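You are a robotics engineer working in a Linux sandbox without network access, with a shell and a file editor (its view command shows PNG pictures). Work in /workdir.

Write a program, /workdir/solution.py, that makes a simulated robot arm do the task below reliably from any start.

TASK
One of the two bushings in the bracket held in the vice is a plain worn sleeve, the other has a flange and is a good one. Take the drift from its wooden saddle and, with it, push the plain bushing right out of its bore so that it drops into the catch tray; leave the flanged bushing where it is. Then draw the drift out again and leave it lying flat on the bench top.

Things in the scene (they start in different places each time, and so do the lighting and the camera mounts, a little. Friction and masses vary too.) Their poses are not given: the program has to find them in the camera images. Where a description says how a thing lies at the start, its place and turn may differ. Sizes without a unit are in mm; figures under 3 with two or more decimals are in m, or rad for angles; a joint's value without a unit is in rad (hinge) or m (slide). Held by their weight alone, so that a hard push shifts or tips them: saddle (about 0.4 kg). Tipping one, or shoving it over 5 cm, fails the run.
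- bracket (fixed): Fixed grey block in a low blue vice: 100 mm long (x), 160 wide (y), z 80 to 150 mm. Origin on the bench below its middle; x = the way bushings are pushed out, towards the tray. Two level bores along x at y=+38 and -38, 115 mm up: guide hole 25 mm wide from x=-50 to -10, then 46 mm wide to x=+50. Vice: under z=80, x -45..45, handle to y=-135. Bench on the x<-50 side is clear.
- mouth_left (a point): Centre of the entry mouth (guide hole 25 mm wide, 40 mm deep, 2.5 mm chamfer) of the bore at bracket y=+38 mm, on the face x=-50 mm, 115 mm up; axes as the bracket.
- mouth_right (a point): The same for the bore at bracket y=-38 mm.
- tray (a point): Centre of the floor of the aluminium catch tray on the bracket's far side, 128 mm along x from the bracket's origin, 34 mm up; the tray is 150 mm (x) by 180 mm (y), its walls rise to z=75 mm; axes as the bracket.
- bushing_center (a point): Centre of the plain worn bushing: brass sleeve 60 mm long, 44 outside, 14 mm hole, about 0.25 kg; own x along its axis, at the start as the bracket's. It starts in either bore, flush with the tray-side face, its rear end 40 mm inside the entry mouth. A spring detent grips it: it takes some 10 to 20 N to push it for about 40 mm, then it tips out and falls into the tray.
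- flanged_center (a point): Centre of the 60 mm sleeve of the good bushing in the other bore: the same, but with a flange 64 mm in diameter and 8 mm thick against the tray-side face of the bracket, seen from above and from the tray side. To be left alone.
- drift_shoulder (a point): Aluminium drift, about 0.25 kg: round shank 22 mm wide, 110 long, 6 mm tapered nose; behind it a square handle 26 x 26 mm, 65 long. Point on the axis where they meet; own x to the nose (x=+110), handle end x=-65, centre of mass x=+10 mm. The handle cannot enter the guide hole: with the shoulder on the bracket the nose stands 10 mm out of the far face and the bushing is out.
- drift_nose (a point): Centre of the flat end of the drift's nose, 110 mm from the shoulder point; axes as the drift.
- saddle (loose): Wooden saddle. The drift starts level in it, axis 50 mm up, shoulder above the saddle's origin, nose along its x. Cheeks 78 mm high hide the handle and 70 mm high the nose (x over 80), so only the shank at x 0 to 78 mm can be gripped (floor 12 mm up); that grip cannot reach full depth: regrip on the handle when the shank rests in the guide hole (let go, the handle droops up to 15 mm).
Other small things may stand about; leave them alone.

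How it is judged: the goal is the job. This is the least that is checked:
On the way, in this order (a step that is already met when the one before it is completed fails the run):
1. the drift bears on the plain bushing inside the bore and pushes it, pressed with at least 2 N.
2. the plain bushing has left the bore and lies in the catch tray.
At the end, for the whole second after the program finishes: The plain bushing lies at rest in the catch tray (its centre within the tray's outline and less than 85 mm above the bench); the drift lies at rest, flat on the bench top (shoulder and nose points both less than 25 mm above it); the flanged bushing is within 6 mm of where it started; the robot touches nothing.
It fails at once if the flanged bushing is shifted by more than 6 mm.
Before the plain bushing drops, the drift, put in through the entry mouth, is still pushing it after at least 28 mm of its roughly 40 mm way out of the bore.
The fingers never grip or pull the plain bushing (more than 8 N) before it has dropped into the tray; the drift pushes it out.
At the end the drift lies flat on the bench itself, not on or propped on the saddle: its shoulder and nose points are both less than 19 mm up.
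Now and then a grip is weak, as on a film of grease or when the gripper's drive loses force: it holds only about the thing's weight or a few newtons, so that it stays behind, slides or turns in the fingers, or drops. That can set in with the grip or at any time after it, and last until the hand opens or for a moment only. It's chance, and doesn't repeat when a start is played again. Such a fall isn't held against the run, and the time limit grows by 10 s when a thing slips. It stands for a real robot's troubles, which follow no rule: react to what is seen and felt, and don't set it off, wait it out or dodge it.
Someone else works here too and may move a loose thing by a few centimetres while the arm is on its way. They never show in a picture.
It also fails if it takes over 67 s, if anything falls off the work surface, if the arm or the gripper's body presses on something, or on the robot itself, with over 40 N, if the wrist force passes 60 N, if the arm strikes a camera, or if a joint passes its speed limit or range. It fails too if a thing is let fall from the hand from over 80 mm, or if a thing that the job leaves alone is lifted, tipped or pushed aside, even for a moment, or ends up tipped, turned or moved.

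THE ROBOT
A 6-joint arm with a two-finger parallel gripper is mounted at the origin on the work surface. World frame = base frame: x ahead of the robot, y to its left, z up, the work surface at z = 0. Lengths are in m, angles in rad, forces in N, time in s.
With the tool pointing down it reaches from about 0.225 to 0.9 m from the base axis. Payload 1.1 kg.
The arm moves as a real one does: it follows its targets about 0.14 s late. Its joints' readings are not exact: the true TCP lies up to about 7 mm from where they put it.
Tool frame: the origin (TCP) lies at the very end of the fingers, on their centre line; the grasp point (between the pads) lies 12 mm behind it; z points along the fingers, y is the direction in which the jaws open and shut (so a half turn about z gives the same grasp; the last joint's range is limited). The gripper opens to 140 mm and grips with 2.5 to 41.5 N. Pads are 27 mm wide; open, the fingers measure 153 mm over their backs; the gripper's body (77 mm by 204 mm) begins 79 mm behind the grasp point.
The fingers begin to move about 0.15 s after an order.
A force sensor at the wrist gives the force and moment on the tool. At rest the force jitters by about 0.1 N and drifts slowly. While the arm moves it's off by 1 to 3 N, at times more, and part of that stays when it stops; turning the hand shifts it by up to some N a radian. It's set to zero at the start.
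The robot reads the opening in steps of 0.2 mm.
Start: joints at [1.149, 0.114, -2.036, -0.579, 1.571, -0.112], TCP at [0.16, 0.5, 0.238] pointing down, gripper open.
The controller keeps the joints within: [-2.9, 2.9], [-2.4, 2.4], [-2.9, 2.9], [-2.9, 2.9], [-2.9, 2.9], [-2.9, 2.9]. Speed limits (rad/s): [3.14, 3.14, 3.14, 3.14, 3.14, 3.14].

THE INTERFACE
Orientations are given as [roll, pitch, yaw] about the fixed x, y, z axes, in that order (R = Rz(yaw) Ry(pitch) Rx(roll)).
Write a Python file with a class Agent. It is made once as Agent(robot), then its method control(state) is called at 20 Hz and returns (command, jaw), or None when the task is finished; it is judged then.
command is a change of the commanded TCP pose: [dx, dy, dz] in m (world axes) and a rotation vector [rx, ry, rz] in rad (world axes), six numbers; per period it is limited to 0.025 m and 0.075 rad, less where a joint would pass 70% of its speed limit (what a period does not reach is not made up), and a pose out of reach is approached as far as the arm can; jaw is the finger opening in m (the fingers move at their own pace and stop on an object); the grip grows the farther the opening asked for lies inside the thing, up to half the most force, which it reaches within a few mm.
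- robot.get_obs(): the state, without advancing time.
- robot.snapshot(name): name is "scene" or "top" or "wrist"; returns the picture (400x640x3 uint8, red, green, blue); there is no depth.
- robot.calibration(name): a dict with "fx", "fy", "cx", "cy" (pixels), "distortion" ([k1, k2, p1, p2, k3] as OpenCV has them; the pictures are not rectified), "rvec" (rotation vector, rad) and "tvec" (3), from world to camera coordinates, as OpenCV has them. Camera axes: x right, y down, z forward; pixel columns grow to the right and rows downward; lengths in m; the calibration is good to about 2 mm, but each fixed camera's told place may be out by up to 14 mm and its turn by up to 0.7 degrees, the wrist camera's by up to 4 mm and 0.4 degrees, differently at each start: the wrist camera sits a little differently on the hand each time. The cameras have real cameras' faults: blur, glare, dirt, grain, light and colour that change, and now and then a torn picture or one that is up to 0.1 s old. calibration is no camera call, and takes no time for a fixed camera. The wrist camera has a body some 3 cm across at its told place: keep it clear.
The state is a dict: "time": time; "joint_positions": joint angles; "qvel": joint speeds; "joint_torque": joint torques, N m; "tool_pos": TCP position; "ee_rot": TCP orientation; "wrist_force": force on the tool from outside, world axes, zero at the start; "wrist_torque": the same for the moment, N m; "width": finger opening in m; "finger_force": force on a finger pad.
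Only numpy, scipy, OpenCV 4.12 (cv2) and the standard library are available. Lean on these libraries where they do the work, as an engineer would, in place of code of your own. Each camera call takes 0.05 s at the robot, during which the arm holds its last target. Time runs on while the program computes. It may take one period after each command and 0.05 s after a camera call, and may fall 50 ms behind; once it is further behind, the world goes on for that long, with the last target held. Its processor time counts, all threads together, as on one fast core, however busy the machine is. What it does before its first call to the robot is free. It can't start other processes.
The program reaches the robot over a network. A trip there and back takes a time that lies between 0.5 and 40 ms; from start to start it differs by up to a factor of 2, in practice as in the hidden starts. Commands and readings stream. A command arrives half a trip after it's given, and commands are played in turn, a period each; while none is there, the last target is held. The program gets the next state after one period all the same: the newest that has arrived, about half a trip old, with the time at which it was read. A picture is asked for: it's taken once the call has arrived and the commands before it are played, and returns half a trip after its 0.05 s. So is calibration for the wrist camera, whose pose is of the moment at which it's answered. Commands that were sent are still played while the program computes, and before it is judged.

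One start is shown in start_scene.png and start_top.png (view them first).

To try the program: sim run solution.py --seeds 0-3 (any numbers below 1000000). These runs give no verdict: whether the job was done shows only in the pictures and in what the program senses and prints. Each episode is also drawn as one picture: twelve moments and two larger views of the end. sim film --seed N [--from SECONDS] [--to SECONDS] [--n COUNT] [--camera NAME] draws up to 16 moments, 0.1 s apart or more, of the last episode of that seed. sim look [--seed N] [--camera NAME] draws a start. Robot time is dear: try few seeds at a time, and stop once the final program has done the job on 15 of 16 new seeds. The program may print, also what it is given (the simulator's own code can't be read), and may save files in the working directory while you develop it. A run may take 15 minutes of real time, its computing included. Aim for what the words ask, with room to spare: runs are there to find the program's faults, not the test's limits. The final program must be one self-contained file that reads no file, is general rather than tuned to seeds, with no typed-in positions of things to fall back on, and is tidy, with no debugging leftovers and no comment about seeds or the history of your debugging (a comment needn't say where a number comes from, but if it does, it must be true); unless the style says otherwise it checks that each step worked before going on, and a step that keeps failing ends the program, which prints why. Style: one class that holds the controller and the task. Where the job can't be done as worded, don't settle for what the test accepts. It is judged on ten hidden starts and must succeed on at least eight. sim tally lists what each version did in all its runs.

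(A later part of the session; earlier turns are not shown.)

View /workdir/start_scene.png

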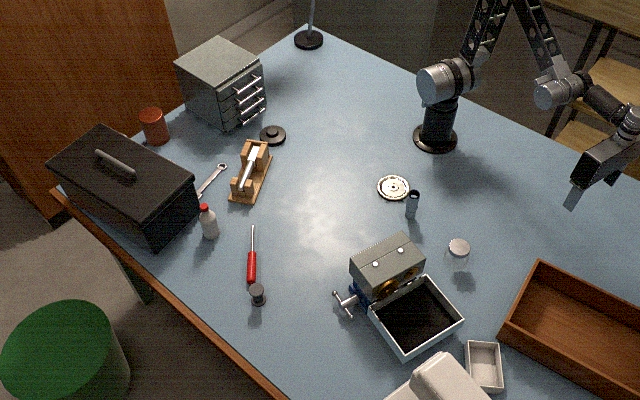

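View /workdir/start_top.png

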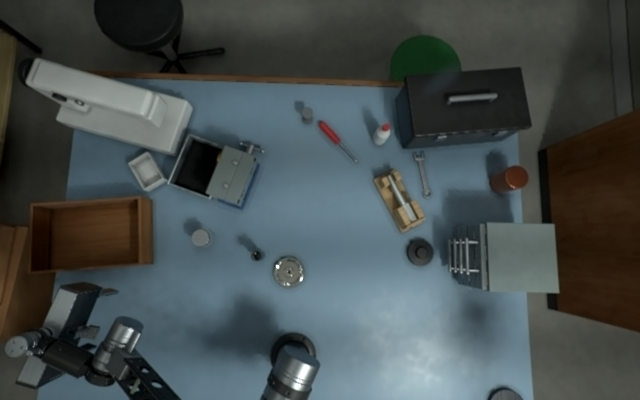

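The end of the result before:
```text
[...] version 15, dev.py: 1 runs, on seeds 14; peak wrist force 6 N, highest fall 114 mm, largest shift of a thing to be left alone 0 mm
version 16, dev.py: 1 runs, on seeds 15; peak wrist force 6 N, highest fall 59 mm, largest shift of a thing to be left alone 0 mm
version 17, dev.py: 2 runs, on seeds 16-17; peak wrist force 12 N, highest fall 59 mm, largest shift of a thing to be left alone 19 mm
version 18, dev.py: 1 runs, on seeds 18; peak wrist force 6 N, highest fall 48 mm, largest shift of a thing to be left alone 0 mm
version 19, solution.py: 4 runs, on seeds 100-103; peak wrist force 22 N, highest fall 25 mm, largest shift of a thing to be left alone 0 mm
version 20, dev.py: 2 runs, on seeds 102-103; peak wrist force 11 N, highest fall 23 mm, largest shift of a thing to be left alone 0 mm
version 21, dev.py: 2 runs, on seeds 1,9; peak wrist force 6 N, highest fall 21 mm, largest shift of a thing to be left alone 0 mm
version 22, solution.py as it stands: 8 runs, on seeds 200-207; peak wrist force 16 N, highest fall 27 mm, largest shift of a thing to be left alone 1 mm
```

```bash
cd /workdir; sed -n 250,480p solution.py
```

```bash
cd /workdir; sed -n 480,700p solution.py
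```

View /workdir/pics/part_5_200.png

```text
            raise Slip("the push fell short" if not self.bushing_out else "the fingers slid off the handle")

    def withdraw(self):
        yield from self.slide_to(min(self.depth(), 0.045), 0.08, 25)
        if self.weak() or self.depth(self.target) > 0.046:
            yield from self.settle()
            yield from self.release()
            raise Slip("the grip is too weak to draw the drift out, or it binds")
        yield from self.slide_to(-STANDOFF, 0.08, 25)
        yield from self.settle()
        if not self.still_held() or self.depth() > -0.01:
            yield from self.slide_to(-STANDOFF - 0.035, 0.07, 25)
            raise Slip("the drift has shifted in the fingers")

    def lay_down(self, dangling=False):
        """Carry the drift to a free patch of bench, lower it and let go.

        A dangling drift meets the bench with its heavy end first, so the hand moves away from that end as it sinks.
        """
        spot = self.free_spot(DRAG if dangling else 0) @ self.frame(-self.held[X])
        floor = self.bench_z(spot[:3, 3]) + max(0.001, LYING_Z - self.held[Z]) + 0.0005
        away = np.sign(-self.held[X]) * spot[:3, 0] * DRAG * dangling
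        if self.held[X] < 0:
            spot[:3, 3] -= away
        if not dangling:
            spot = spot @ self.frame(pitch=-self.held[PITCH])
        if self.target[Z, 3] < 0.09:
            yield from self.carry(self.at_height(self.target, CARRY_Z))
        yield from self.carry(self.at_height(spot, self.target[Z, 3]))
        yield from self.settle(free=True)
        if dangling:
            dragged = 0.0
            while self.target[Z, 3] > floor + 0.008 and dragged < 1.5 and not self.dropped():
                pressing = self.force()[Z] > 5
                sink = 0.002 if self.target[Z, 3] > floor + 0.04 else 0.001
                if pressing:
                    sink = min(0, self.target[Z, 3] - self.hand()[Z, 3]) - 0.0003
                drag = 0.022 if dragged < 1 or pressing else 0
                dragged += drag
                yield self.command(self.frame(*(away * drag - (0, 0, sink))) @ self.target)
            if self.dropped():
                raise Slip("the drift slid from the fingers")
        else:
            yield from self.carry(self.at_height(self.target, floor + 0.010), speed=0.12)
        yield from self.move(self.at_height(self.target, floor), speed=0.013, stop=lambda: self.force()[Z] > 4)
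        yield from self.wait(0.2)
        if self.hand()[Z, 3] > floor + 0.04:
            raise Abort("something is in the way of laying the drift down")
        yield from self.release()

    def free_the_hand(self):
        """After trouble: put down whatever is still in the fingers, and open them."""
        if self.held is not None and not self.dropped():
            try:
                yield from self.lay_down(dangling=True)
            except Slip as why:
                self.say(f"trouble: {why}")
        if self.held is not None:
            yield from self.release()

    def find_drift(self):
        """Look for the drift where it was last, then around there."""
        if self.in_bore(self.last_seen):
            self.jaw = 0.07
            view = yield from self.look_from(self.mouth @ self.frame(-0.085, 0, -0.019, pitch=-4 * DEG), speed=0.12)
            drift, score = self.fit_in_bore([view])
            self.say(f"the drift is {self.nose_depth(self.frame(*drift)) / MM:.0f} mm into the bore (score {score:.2f})")
            if score > 0.42:
                return drift
        yield from self.move(self.at_height(self.target, CARRY_Z + 0.02), speed=0.25)
        self.jaw = WIDE
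        last = self.frame(*self.last_seen[:2], yaw=self.pose_of(self.target)[YAW])
        over, needed = last, 0.6
        for x, y in ((-0.1, 0.1), (-0.1, -0.1), (0.1, 0), (0, 0.15), (0, 0)):
            views = []
            for aside, z in ((0.035, 0.21), (-0.035, 0.23)):
                views.append((yield from self.look_from(over @ self.frame(0.04, aside, z))))
            drift, score = self.fit_anywhere(views)
            if score > needed:
                self.say(f"the drift is at {np.round(drift[:3] / MM)} mm (score {score:.2f})")
                return drift
            if score > 0.35 and needed > 0.5:
                over, needed = self.frame(*drift[:2], yaw=self.pose_of(last)[YAW]), 0.45
            else:
                over, needed = last @ self.frame(x, y), 0.6
        raise Abort("the drift cannot be found")

    # ------------------------------------------------------------------ fitting the saddle and the drift

    def fit_saddle(self, views, starts, needed=0.58):
        """The saddle's pose within a few centimetres of one of these; None without the needed edge support."""
        soft = SimpleNamespace(**{**vars(views[0]), "tensor": cv2.GaussianBlur(views[0].tensor, (0, 0), 2)})
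        wide, fine = self.steps(70, 3.5), self.steps(6, 1)
        rough = [self.search([soft], self.saddle_edges, start, wide, wide, [0], YAW, self.steps(30, 4, DEG))[0]
                 for start in starts]
        pose, _ = max((self.search(views, self.saddle_edges, start, fine, fine, self.steps(3, 3), YAW, self.steps(4, 1, DEG))
                       for start in (*rough, starts[0])), key=lambda fit: fit[1])
        pose, _ = self.search(views, self.saddle_edges, pose, self.steps(45, 1), self.steps(1, 1), self.steps(6, 2))
        pose, support = self.refine(views, self.saddle_edges, pose, UPRIGHT)
        return pose if support > needed else None

    def fit_in_bore(self, views):
        for view in views:
            self.hide_bracket(view)
        drift, score = self.search(views, self.drift_edges, self.resting(0.07),
                                   self.steps(41, 0.5), self.steps(3, 0.5), self.steps(3, 1.5))
        return self.resting(self.nose_depth(self.frame(*drift))), score

    def fit_anywhere(self, views):
        """The best fit of the drift in the bore, in the saddle, flat on the bench or propped on something."""
        in_bore = self.fit_in_bore(views)
        found = []
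        near_saddle = not self.bushing_out and self.over_saddle(self.last_seen[:3], 0.1)
        saddle = self.fit_saddle(views, (self.saddle,)) if near_saddle else None
        if saddle is not None:
            self.saddle = saddle
            found.append(self.search(views, self.drift_edges, self.seated(0.018), self.steps(25, 1), self.steps(1, 1), [0]))
        rods = self.find_rods(views[0])
        for rod in rods:
            found.append(self.search(views, self.drift_edges, rod, self.steps(30, 1.5), self.steps(3, 1), self.steps(3, 3),
                                     YAW, self.steps(2, 1, DEG)))
        if max(score for _, score in found + [in_bore]) < 0.6:
            eye = views[0].camera[:3, 3]
            for rod in rods[:6]:
                for z in (0.035, 0.06, 0.085):
                    raised = np.r_[eye + (rod[:3] - eye) * (eye[Z] - z) / (eye[Z] - rod[Z]), rod[3:]]
                    found.append(self.search(views, self.drift_edges, raised, self.steps(27, 3), self.steps(3, 1.5),
                                             self.steps(12, 4), PITCH, self.steps(28, 7, DEG)))
        drift, score = max(found, key=lambda fit: fit[1])
        if in_bore[1] > score:
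            return in_bore
        if self.in_saddle(drift):
            return self.seated(self.apply(np.linalg.inv(self.frame(*self.saddle)), drift[:3])[X]), score
        drift, _ = self.refine(views, self.drift_edges, drift, (0.005, 0.005, 0.005, 0, 0.05, 0.03), (3, 2))
        if self.lies_flat(drift):
            drift[[Z, PITCH]] = self.bench_z(drift) + LYING_Z - 0.0005, 1 * DEG
            drift, _ = self.refine(views, self.drift_edges, drift, (0.005, 0.005, 0, 0, 0, 0.03), (2,))
        return drift, score

    def find_rods(self, view):
        """Poses on the bench, both ways round, where the picture shows two long edges a drift's width apart."""
        cell, half = 0.0015, 150
        centre = view.camera[:3, 3] + view.camera[:3, 2] * view.camera[Z, 3]
        centre[Z] = self.bench_z(centre) + LYING_Z
        u, v = np.meshgrid(*[np.arange(-half, half) * cell] * 2)
        uv = self.project(view, centre + np.stack([u, v, np.zeros_like(u)], -1))
        plan = np.dstack([self.sample(view.smooth, uv), self.sample(view.clear, uv, cv2.INTER_NEAREST)])
        found = []
        for degrees in np.arange(0, 180, 3.0):
            turned = cv2.warpAffine(plan, cv2.getRotationMatrix2D((half, half), degrees, 1), plan.shape[:2])
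            slope = cv2.Sobel(cv2.blur(turned, (15, 1)), -1, 0, 1, scale=1 / 8)
            edge = cv2.sqrt(cv2.transform(slope * slope, np.float32([[1, 1, 1, 0]])))
            edge *= cv2.erode(turned[..., 3], np.ones((5, 17))) > 0.99
            edge = cv2.dilate(edge / (edge + 6 * view.noise), np.ones((3, 1)))
            score = cv2.blur(np.minimum(np.roll(edge, 8, 0), np.roll(edge, -8, 0)), (115, 1), borderType=cv2.BORDER_CONSTANT)
            for _ in range(3):
                _, best, _, (column, row) = cv2.minMaxLoc(score)
                score[max(0, row - 6):row + 7] = 0
                middle = self.frame(*centre, yaw=degrees * DEG) @ self.frame((column - half) * cell, (row - half) * cell)
                found.append((best, self.pose_of(middle)))
        rods = []
        for _, pose in sorted(found, key=lambda rod: -rod[0]):
            offsets = (self.apply(np.linalg.inv(self.frame(*rod)), pose[:3]) for rod in rods)
            if all(abs(d[Y]) > 0.012 or abs(d[X]) > 0.06 for d in offsets):
                rods.append(pose)
            if len(rods) == 6:
                break
        to_shoulder = (HANDLE_LENGTH - SHANK_LENGTH) / 2
        return [self.pose_of(self.frame(*rod) @ self.frame(yaw=turn) @ self.frame(to_shoulder))
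                for rod in rods for turn in (0, np.pi)]

    # ------------------------------------------------------------------ the drift and the bore

    def nose_depth(self, drift_frame):
        return self.apply(np.linalg.inv(self.mouth) @ drift_frame, (SHANK_LENGTH, 0, 0))[X]

    def depth(self, hand=None):
        """How far the held drift's nose is inside the mouth."""
        return self.nose_depth((self.hand() if hand is None else hand) @ self.frame(*self.held))

    def hand_for(self, depth, aside=0.0):
        """The hand frame that holds the drift on the bore's axis with its nose at this depth."""
        return self.mouth @ self.frame(depth - SHANK_LENGTH, aside) @ np.linalg.inv(self.frame(*self.held))

    def seated(self, shift=0.0):
        return self.pose_of(self.frame(*self.saddle) @ self.frame(shift, 0, SEAT_Z))

    def in_saddle(self, drift):
        ends = self.apply(np.linalg.inv(self.frame(*self.seated())) @ self.frame(*drift), [(0, 0, 0), (SHANK_LENGTH, 0, 0)])
        return np.abs(ends[:, 1:]).max() < 0.006 and -0.01 < ends[0, X] < 0.045 and ends[1, X] > 0.09

    def resting(self, depth):
        """Pose of the drift left in the guide hole, its handle drooping as far as the play allows."""
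        return self.pose_of(self.mouth @ self.frame(GUIDE_MIDDLE, pitch=-4.2 * DEG)
                            @ self.frame(depth - GUIDE_MIDDLE - SHANK_LENGTH))

    def in_bore(self, drift):
        nose = self.apply(np.linalg.inv(self.mouth) @ self.frame(*drift), (SHANK_LENGTH, 0, 0))
        return nose[X] > 0.01 and np.hypot(nose[Y], nose[Z]) < 0.015

    def lies_flat(self, drift):
        axis = self.apply(self.frame(*drift), np.linspace((-HANDLE_LENGTH, 0, 0), (SHANK_LENGTH, 0, 0), 20))
        return axis[:, Z].max() < self.bench_z(drift) + LYING_Z + 0.008 and not self.over_saddle(axis, 0.004).any()

    def over_saddle(self, points, margin):
        local = self.apply(np.linalg.inv(self.frame(*self.saddle)), points)
        return (np.abs(local[..., X] - 0.025) < 0.102 + margin) & (np.abs(local[..., Y]) < 0.043 + margin)

    def bench_z(self, pose):
        """Height of the bench in the arm's own readings, from the two things measured on it."""
        weights = [1 / (np.sum((p[:2] - pose[:2]) ** 2) + 1e-4) for p in (self.bracket, self.saddle)]
        return np.average([self.bracket[Z], self.saddle[Z]], weights=weights)

    def hand_view(self):
        view = self.photo("wrist")
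        if self.dropped():
            raise Slip("the drift fell from the fingers")
        view.camera = self.mount
        return view

    def turned(self, held, pitch):
        """A pose in the hand, turned about the point between the pads."""
        return self.pose_of(self.frame(z=held[Z], pitch=pitch) @ self.frame(z=-held[Z]) @ self.frame(*held))

    def turn_in_fingers(self):
        """How far the handle's weight has turned the drift in the fingers; 0 unless the picture is clear about it."""
        view = self.hand_view()
        view.clear[3:BODY_ROW, 3:-3] = 1
        turns = np.arange(2, -46, -1) * DEG
        scores = np.array([self.search([view], self.drift_edges, self.turned(self.held, turn),
                                       self.steps(2, 0.5), self.steps(0.5, 0.25), [0, -MM])[1] for turn in turns])
```

```text
                                       self.steps(2, 0.5), self.steps(0.5, 0.25), [0, -MM])[1] for turn in turns])
        return turns[scores.argmax()] if scores.max() > scores[:5].max() + 0.06 else 0.0

    def still_held(self):
        """Whether the grip is firm and the shoulder and the shank's outline show where they were gripped."""
        view = self.hand_view()

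        def share(pieces, near, far):
            """Each piece's best edge within near pixels, as a share of the best within far."""
            uv, steps, slope, peak = self.profiles(view, np.array(pieces), self.held, far)
            slope = slope * (peak & (uv[..., 1].max(1) < BODY_ROW)) + view.noise / 2
            return np.median(slope[:, np.abs(steps) <= near].max(1) / slope.max(1))

        by_shank = self.held[X] < 0
        shoulder = share([[(-0.0018, -0.008, 0.0125), (-0.0018, 0.003, 0.0125)]], 8 if by_shank else 13, 32)
        starts = (0.058 if by_shank else 0.006) + 0.014 * np.arange(3)
        outline = share([[(x, -0.0112, 0), (x + 0.014, -0.0112, 0)] for x in starts], 3.5, 10)
        return not self.weak() and min(shoulder, outline) > 0.33

    # ------------------------------------------------------------------ motion

    def hand(self):
        return self.frame(*self.state["tool_pos"], *self.state["ee_rot"]) @ self.frame(roll=np.pi)

    def tare(self):
        self.force_zero = np.array(self.state["wrist_force"])

    def force(self):
        return self.state["wrist_force"] - self.force_zero

    def command(self, target):
        shift = target[:3, 3] - self.target[:3, 3]
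        turn = Rotation.from_matrix(target[:3, :3] @ self.target[:3, :3].T).as_rotvec()
        self.target = target.copy()
        return np.r_[shift, turn], self.jaw

    def wait(self, seconds):
        for _ in range(round(seconds / PERIOD)):
            yield self.command(self.target)

    def settle(self, free=False):
        """Wait until the arm stands still; out of contact, take its place and its force as the new zero."""
        yield from self.wait(0.2)
        for _ in range(12):
            if np.abs(self.state["qvel"]).max() < 0.012:
                break
            yield self.command(self.target)
        if free:
            self.target = self.hand()
            self.tare()

    def move(self, goal, speed=0.3, stop=None):
        """Move smoothly in a straight line at this mean speed; returns True if stop() ended it."""
        start, end = self.pose_of(self.target), self.pose_of(goal)
        for pose in (start, end):
            bearing = np.arctan2(pose[Y], pose[X])
            pose[YAW] = bearing + self.wrap(pose[YAW] - bearing)
        way = end - start
        distance = np.linalg.norm(way[:3])
        seconds = max(distance / speed, np.abs(way[3:]).max() / 0.9, np.sqrt(6 * distance / 1.5))
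        for u in np.linspace(0, 1, int(seconds / PERIOD) + 2)[1:]:
            yield self.command(self.frame(*(start + way * u * u * (3 - 2 * u))))
            if stop and stop():
                yield self.command(self.hand())
                return True
        return False

    def dropped(self):
        return self.state["width"] < SHANK_WIDTH - 0.005

    def off_handle(self):
        """Whether fingers that gripped the handle have slid onto the narrower shank."""
        return self.held[X] > 0 and self.state["width"] < (SHANK_WIDTH + HANDLE_WIDTH) / 2

    def weak(self):
        return self.state["finger_force"] < FIRM_GRIP

    def carry(self, goal, speed=0.2):
        if (yield from self.move(goal, speed, stop=lambda: self.dropped() or np.linalg.norm(self.force()) > 15)):
            raise Slip("the drift fell from the fingers" if self.dropped() else "the drift met something")

    def slide_to(self, depth, speed, limit):
        """Move the drift along the bore, yielding to side forces, or until it resists with the limit force.

        Returns the depths passed, each with the force that resisted there.
        """
        axes = self.mouth[:3, :3]
        way = depth - self.depth(self.target)
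        count = int(abs(way) / (speed * PERIOD)) + 1
        pushes = []
        for _ in range(count):
            if self.dropped():
                raise Slip("the drift left the fingers")
            force = self.force() @ axes
            pushes.append((self.depth(), -np.sign(way) * force[X]))
            if pushes[-1][1] > limit or np.linalg.norm(force) > 45 or (way > 0 and self.off_handle()):
                yield self.command(self.frame(*axes[:, X] * (self.depth() - self.depth(self.target))) @ self.target)
                break
            give = 0.0008 * PERIOD * np.sign(force[1:]) * np.clip(np.abs(force[1:]) - 1.2, 0, 8)
            yield self.command(self.frame(*axes @ np.r_[way / count, give]) @ self.target)
        return pushes

    def grip(self, drift, width):
        """Close the fingers on the drift, which they centre, and note how it lies in the hand."""
        self.held = self.pose_of(np.linalg.inv(self.hand()) @ self.frame(*drift))
        self.held[[Y, ROLL, YAW]] = 0
        self.jaw = SHUT
        for _ in range(40):
            before = self.state["width"]
            yield self.command(self.target)
            if self.state["width"] < width + 0.012 and abs(self.state["width"] - before) < 1e-4:
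                break
        yield from self.wait(0.1)
        self.say(f"gripped: {self.state['width'] / MM:.1f} mm, {self.state['finger_force']:.0f} N")
        if self.dropped():
            yield from self.release()
            self.last_seen[Z] = LYING_Z
            raise Slip("the fingers closed on nothing")

    def release(self):
        self.last_seen = self.pose_of(self.hand() @ self.frame(*self.held))
        self.held = None
        self.jaw = self.state["width"] + 0.02 if self.state["width"] > SHANK_WIDTH / 2 else NARROW
        yield from self.wait_for_fingers()

    def wait_for_fingers(self):
        for _ in range(30):
            if abs(self.state["width"] - self.jaw) < 0.004:
                break
            yield self.command(self.target)

    def look_from(self, hand, speed=0.3):
        yield from self.move(hand, speed)
        yield from self.settle(free=True)
        return self.photo("wrist")

    # ------------------------------------------------------------------ finding things

    def calibrate_wrist_camera(self):
        """Correct the camera's told place on the hand so that the fingers appear where they are."""
        self.lens = self.robot.calibration("wrist")
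        self.mount = np.linalg.inv(self.hand()) @ self.camera_frame(self.lens)
        view = self.make_view(self.picture("wrist"), self.lens, self.mount)
        pose, _ = self.search([view], self.finger_edges, np.zeros(6),
                              self.steps(6, 0.75), self.steps(6, 0.75), self.steps(6, 1.5))
        pose, support = self.refine([view], self.finger_edges, pose, (0.005, 0.005, 0.005, 0, 0, 0), (3, 2))
        if support > 0.5:
            self.mount = self.frame(*-pose) @ self.mount
        else:
            self.say("the fingers are not clear in the wrist camera; using its told place")

    def survey(self):
        """Rough poses from the top camera, and what the bench and the tray look like before the job."""
        for _ in range(3):
            top = self.photo("top")
            plan, grid = self.plan_view(top, 0.06)
            x, y, yaw = self.find_rectangle(-np.log(plan.mean(2) + 10), grid, 0.125, 0.17, 0.015)
            starts = (self.pose_of(self.frame(x, y, yaw=a) @ self.frame(-0.135)) for a in (yaw, yaw + np.pi))
            fits = (self.search([top], self.fixture_edges, start, self.steps(30, 2.5), self.steps(20, 2.5), [0],
                                YAW, self.steps(6, 2, DEG)) for start in starts)
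            self.bracket, score = max(fits, key=lambda fit: fit[1])
            if score > 0.3:
                self.saddle = self.rough_saddle(top)
                self.first_top, self.first_scene = top, self.photo("scene")
                return
        raise Abort("the top camera does not show the bracket")

    def rough_saddle(self, top):
        plan, grid = self.plan_view(top, 0.04)
        warmth = self.warmth(plan)
        x, y, yaw = self.find_rectangle(np.clip(warmth - np.median(warmth), 0, 0.25), grid, 0.21, 0.085, 0.025)
        if np.cos(yaw - self.bracket[YAW]) < -0.3:
            yaw += np.pi
        return self.pose_of(self.frame(x, y, yaw=yaw) @ self.frame(-0.025))

    @staticmethod
    def warmth(colours):
        """High for wood and brass, about nothing for grey, negative for the bench."""
        colours = colours.astype(np.float32)
        return (colours[..., 0] + colours[..., 1] - 2 * colours[..., 2]) / (colours.sum(-1) + 30)

    def plan_view(self, view, z, cell=0.005):
        """The picture as a map of the plane at this height, over the arm's working area."""
        x, y = np.meshgrid(np.arange(0.1, 0.95, cell), np.arange(-0.6, 0.6, cell))
        grid = np.stack([x, y, np.full_like(x, z)], -1)
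        return self.sample(cv2.GaussianBlur(view.image, (0, 0), 0.8), self.project(view, grid)).astype(np.float32), grid

    @staticmethod
    def find_rectangle(values, grid, length, width, band):
        """Centre and turn of the rectangle that stands out most from the band around it."""
        cell = grid[0, 1, X] - grid[0, 0, X]
        n = int(np.hypot(length / 2 + band, width / 2 + band) / cell) + 1
        u, v = np.meshgrid(*[np.arange(-n, n + 1) * cell] * 2)
        found = []
        for yaw in np.arange(0, 180, 5) * DEG:
            c, s = np.cos(yaw), np.sin(yaw)
            outside = np.maximum(np.abs(u * c + v * s) - length / 2, np.abs(v * c - u * s) - width / 2)
            inner, ring = outside < 0, (outside >= 0) & (outside < band)
            score = cv2.filter2D(values, -1, (inner / inner.sum() - ring / ring.sum()).astype(np.float32))
            found.append((score.max(), *grid.reshape(-1, 3)[score.argmax(), :2], yaw))
        return max(found)[1:]

    def flange_brass(self, view, bracket, side):
        """How much warmer than the block the picture is where a flange's rim would be on this side."""
        angle, x = np.meshgrid(np.linspace(-55, 55, 23) * DEG, (0.052, 0.054, 0.056))
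        rim = np.stack([x, side * BORE_Y + 0.032 * np.sin(angle), BORE_Z + 0.032 * np.cos(angle)], -1)
        block = rim * (1, 1, 0) + (-0.03, 0, 0.15)
        rim, block = (self.warmth(self.sample(view.image, self.project(view, self.apply(self.frame(*bracket), p))))
                      for p in (rim, block))
        return max(0.0, float(np.mean(rim) - np.mean(block)))

    def bushing_in_tray(self):
        """Whether the scene camera shows a bushing's worth of new brass in the tray."""
        x, y = np.meshgrid(np.arange(0.070, 0.19, 0.002), np.arange(-0.08, 0.08, 0.002))
        points = self.apply(self.frame(*self.bracket), np.stack([x, y, np.full_like(x, 0.06)], -1))
        before, after = (self.warmth(cv2.GaussianBlur(self.sample(v.image, self.project(v, points)), (0, 0), 1.5))
                         for v in (self.first_scene, self.photo("scene")))
        square_mm = np.sum(after - np.maximum(before, np.median(after)) > 0.15) * 4
        return square_mm > 500

    def free_spot(self, room_behind):
```

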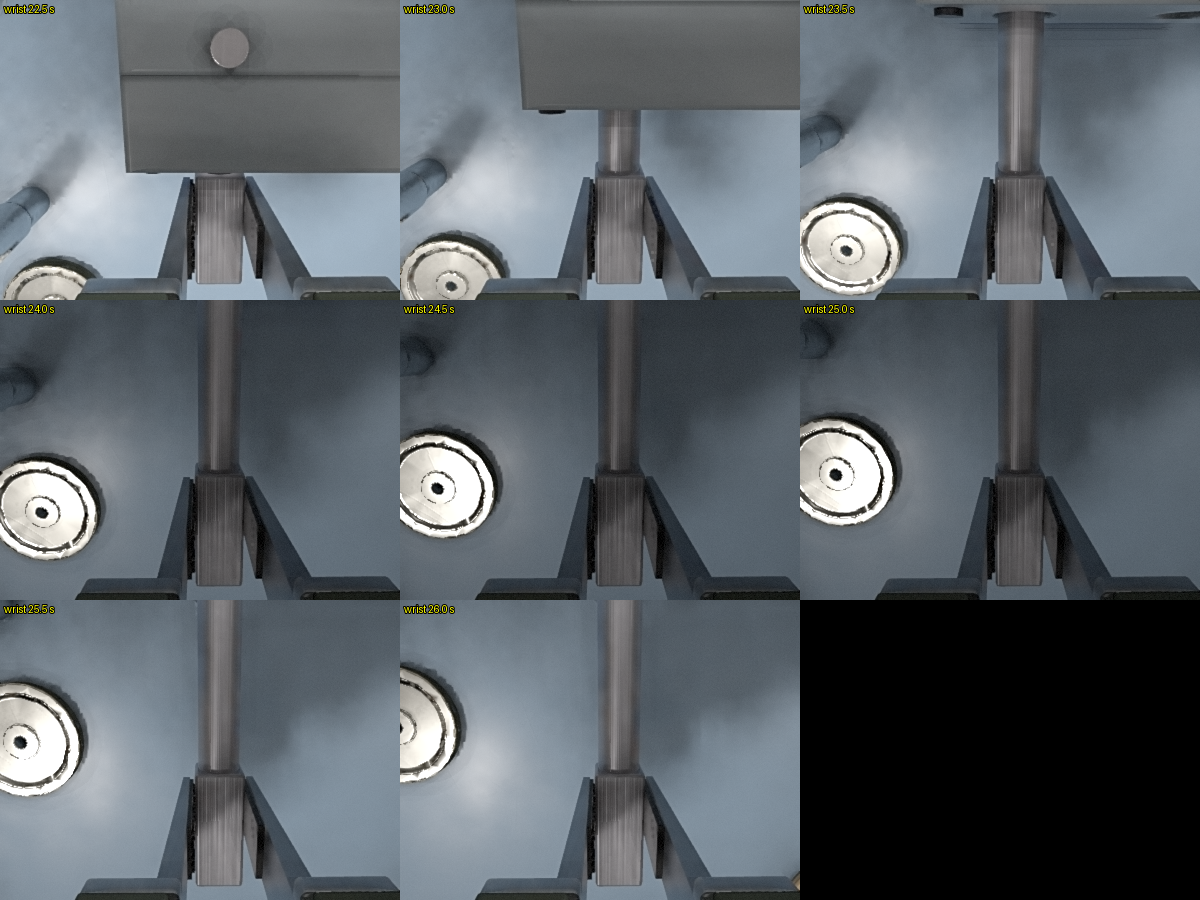

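```bash
cd /workdir; ls -t pics | grep -E "_1[2-7]\.png"; ls d; ls *.py; sim --help 2>&1 | head -30; sim tally --help 2>&1 | head
```

View /workdir/pics/film_61_200.png

```text
look_14.png
film_48_17.png
film_48_16.png
film_46_15.png
film_45_14.png
film_44_13.png
film_44_12.png
look_13.png
look_12.png
f0.pkl
f1.pkl
f10.pkl
f11.pkl
f12.pkl
f13.pkl
f14.pkl
f15.pkl
f16.pkl
f17.pkl
f18.pkl
f19.pkl
f2.pkl
f3.pkl
f4.pkl
f5.pkl
f6.pkl
f7.pkl
f8.pkl
f9.pkl
probe.pkl
r0.pkl
r1.pkl
r10.pkl
r1000.pkl
r1001.pkl
r1002.pkl
r1003.pkl
r1004.pkl
r1006.pkl
r1009.pkl
r1011.pkl
r102.pkl
r103.pkl
r11.pkl
r12.pkl
r13.pkl
r14.pkl
r15.pkl
r16.pkl
r17.pkl
r18.pkl
r2.pkl
r3.pkl
r4.pkl
r5.pkl
r6.pkl
r7.pkl
r8.pkl
r9.pkl
v0.pkl
v1.pkl
an.py
cal.py
coarse.py
dev.py
devtail.py
ed1.py
ed10.py
ed2.py
ed3.py
ed4.py
ed5.py
ed6.py
ed7.py
ed8.py
ed9.py
inj.py
inj_A.py
inj_B.py
inj_C.py
inj_D.py
probe.py
probe2.py
probe3.py
ren.py
solution.py
t1.py
t2.py
t3.py
t4.py
t5.py
t6.py
t7.py
t8.py
t9.py
util.py
vis.py
usage: sim [-h] {run,look,film,tally} ...

positional arguments:
  {run,look,film,tally}

options:
  -h, --help            show this help message and exit
usage: sim tally [-h] [program]

positional arguments:
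  program

options:
  -h, --help  show this help message and exit
```

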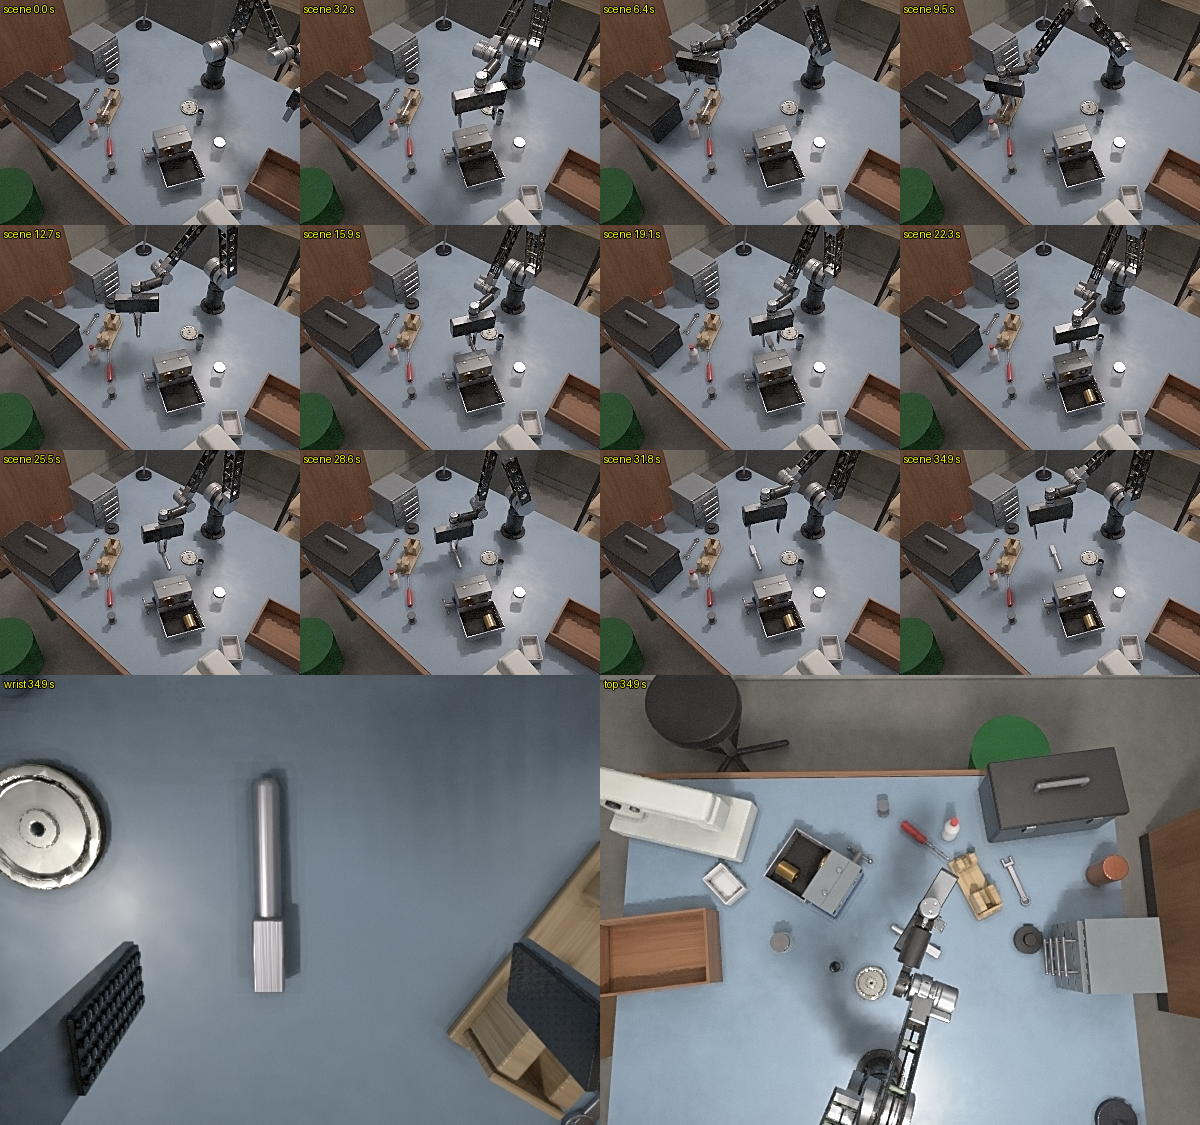

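View /workdir/pics/film_48_16.png

View /workdir/pics/film_48_17.png

```bash
cd /workdir; cat inj.py inj_[A-D].py devtail.py; cat util.py | head -40
```

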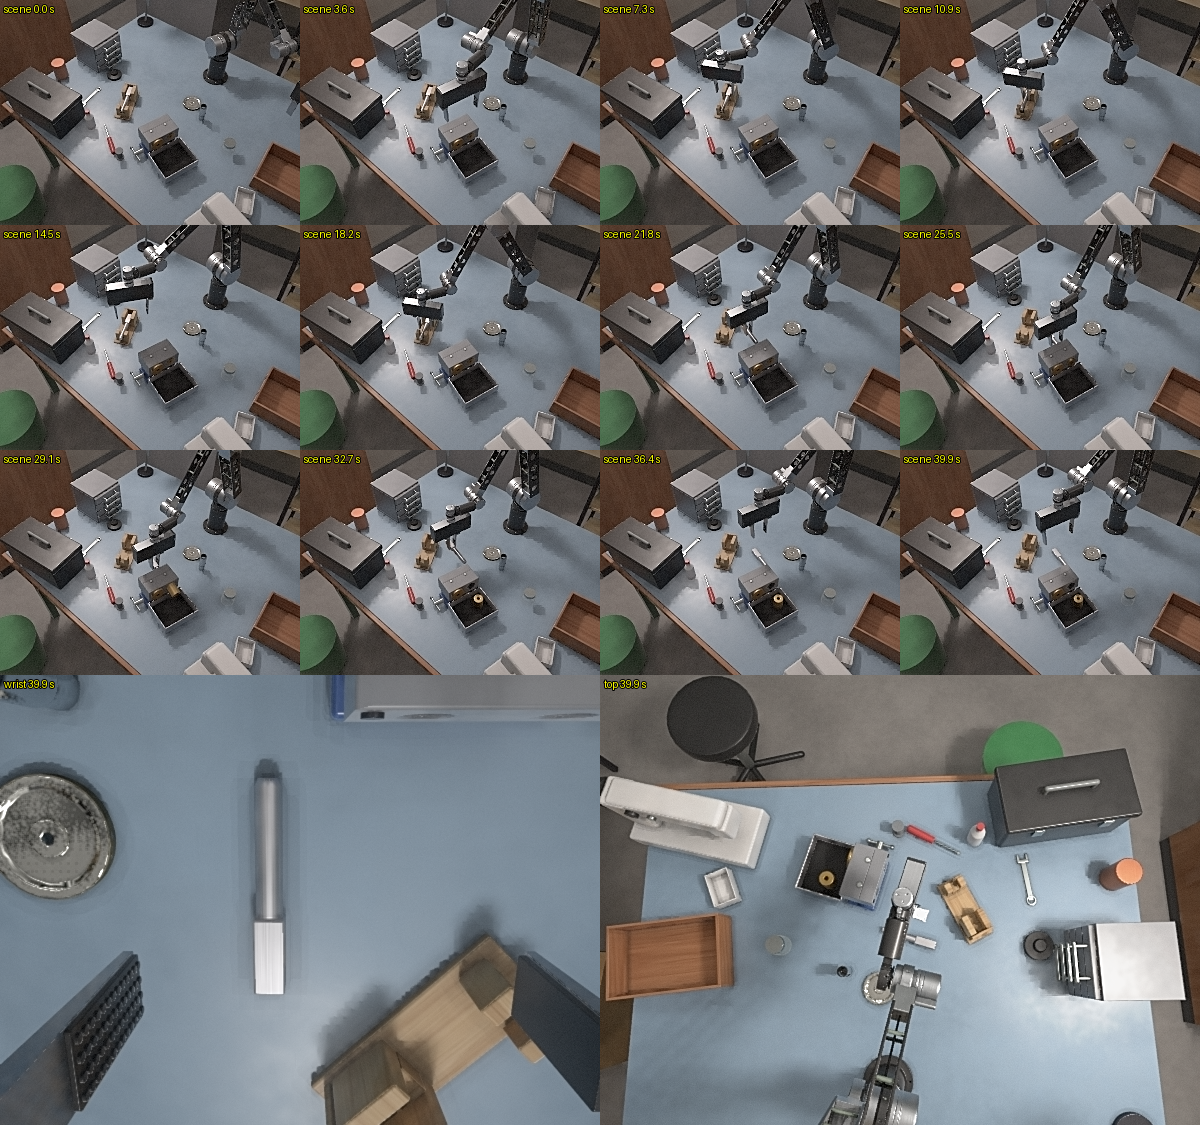

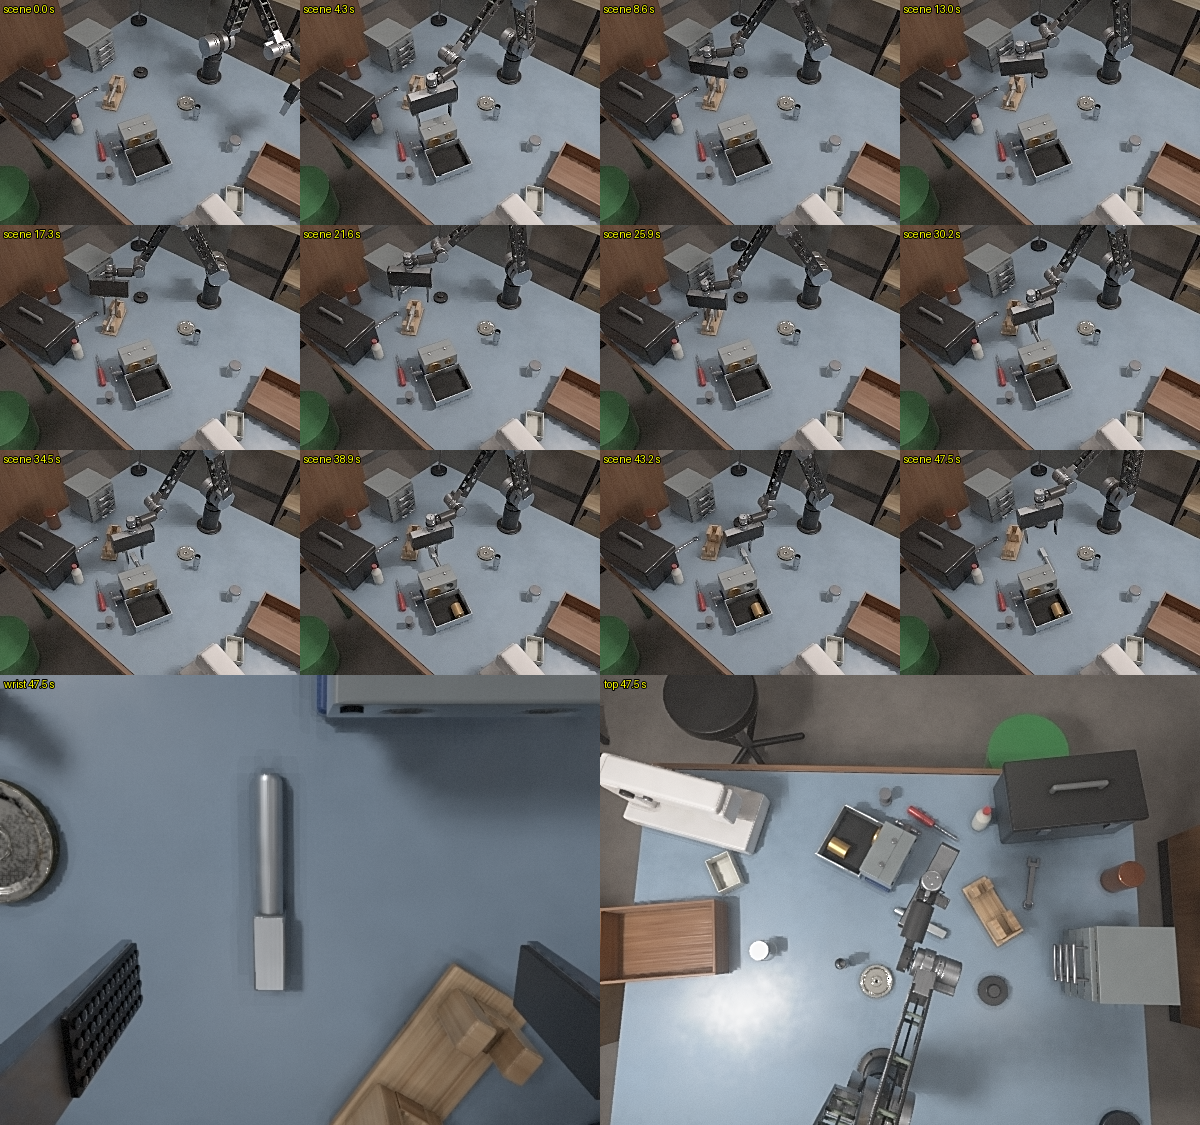

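```text
Dev=Agent
class Agent(Dev):
    t0=None; done=False
    def control(s,st):
        r=Dev.control(s,st)
        if r is None: return r
        if s.t0 is None and s.held is not None and COND(s): s.t0=st['time']; s.say('INJECT')
        if s.t0 is not None and not s.done:
            if s.jaw>0 or st['time']>s.t0+DUR: s.done=True
            else: return r[0],JAW
        return r
COND=lambda s: s.held[0]<0 and s.hand()[2,3]>0.15 and np.linalg.norm(s.hand()[:2,3]-s.saddle[:2])>0.02; DUR=0.25; JAW=0.03
Dev=Agent
class Agent(Dev):
    t0=None; done=False
    def control(s,st):
        r=Dev.control(s,st)
        if r is None: return r
        if s.t0 is None and s.held is not None and COND(s): s.t0=st['time']; s.say('INJECT')
        if s.t0 is not None and not s.done:
            if s.jaw>0 or st['time']>s.t0+DUR: s.done=True
            else: return r[0],JAW
        return r
COND=lambda s: s.held[0]<0 and s.hand()[2,3]>0.11; DUR=0.25; JAW=0.03
Dev=Agent
class Agent(Dev):
    t0=None; done=False
    def control(s,st):
        r=Dev.control(s,st)
        if r is None: return r
        if s.t0 is None and s.held is not None and COND(s): s.t0=st['time']; s.say('INJECT')
        if s.t0 is not None and not s.done:
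            if s.jaw>0 or st['time']>s.t0+DUR: s.done=True
            else: return r[0],JAW
        return r
COND=lambda s: s.held[0]>0 and s.depth()>0.06; DUR=99; JAW=0.0262
Dev=Agent
class Agent(Dev):
    t0=None; done=False
    def control(s,st):
        r=Dev.control(s,st)
        if r is None: return r
        if s.t0 is None and s.held is not None and COND(s): s.t0=st['time']; s.say('INJECT')
        if s.t0 is not None and not s.done:
            if s.jaw>0 or st['time']>s.t0+DUR: s.done=True
            else: return r[0],JAW
        return r
COND=lambda s: s.held[0]>0 and s.bushing_out and s.depth()<0.02; DUR=0.25; JAW=0.03
Dev=Agent
class Agent(Dev):
    t0=None; done=False
    def control(s,st):
        r=Dev.control(s,st)
        if r is None: return r
        if s.t0 is None and s.held is not None and COND(s): s.t0=st['time']; s.say('INJECT')
        if s.t0 is not None and not s.done:
            if s.jaw>0 or st['time']>s.t0+DUR: s.done=True
            else: return r[0],JAW
        return r


import pickle, os, time
np.set_printoptions(precision=4, suppress=True, linewidth=160)
Base = Agent
class Agent(Base):
    def __init__(s, robot):
        Base.__init__(s, robot); s.log = []; s.pics = []; s.notes = []
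    def say(s, t):
        s.notes.append((s.state['time'], t)); Base.say(s, t)
    def photo(s, n):
        v = Base.photo(s, n)
        s.pics.append(dict(n=n, im=v.image, camera=v.camera.copy(), K=v.K, dist=v.dist, st=s.state, held=None if s.held is None else s.held.copy(), clear=v.clear.copy()))
        return v
    def dump(s):
        k = 'd/v_%d_%d.pkl' % (time.time() * 1000, os.getpid())
        keep = {a: getattr(s, a, None) for a in ('mount', 'lens', 'bracket', 'saddle', 'mouth', 'top_error')}
        pickle.dump(dict(log=s.log, pics=s.pics, notes=s.notes, **keep), open(k, 'wb')); print(k, s.bracket, s.saddle)
    def control(s, st):
        try:
            r = Base.control(s, st)
        except Exception:
            s.dump(); raise
        s.log.append((st, None if s.target is None else s.target.copy(), s.jaw, None if s.held is None else s.held.copy(), s.force_zero.copy()))
        if r is None or (st['time'] > 66 and not hasattr(s, 'dumped')):
            s.dumped = 1; s.dump()
        return r
import cv2,numpy as np,pickle
def proj(c,P):
    K=np.array([[c['fx'],0,c['cx']],[0,c['fy'],c['cy']],[0,0,1]])
    return cv2.projectPoints(np.asarray(P,float).reshape(-1,3),np.array(c['rvec'],float),np.array(c['tvec'],float),K,np.array(c['distortion'],float))[0].reshape(-1,2)
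def ortho(im,c,z,x0=0.15,x1=0.9,y0=-0.5,y1=0.5,res=0.0025):
    X,Y=np.meshgrid(np.arange(x0,x1,res),np.arange(y1,y0,-res))
    uv=proj(c,np.stack([X,Y,X*0+z],-1)).reshape(*X.shape,2).astype(np.float32)
    return cv2.remap(im,uv,None,cv2.INTER_LINEAR)
def grid(I,n,f):
    I=list(I)
    while len(I)%n: I.append(I[0]*0)
    cv2.imwrite(f,np.vstack([np.hstack(I[i:i+n]) for i in range(0,len(I),n)])[:,:,::-1])
```

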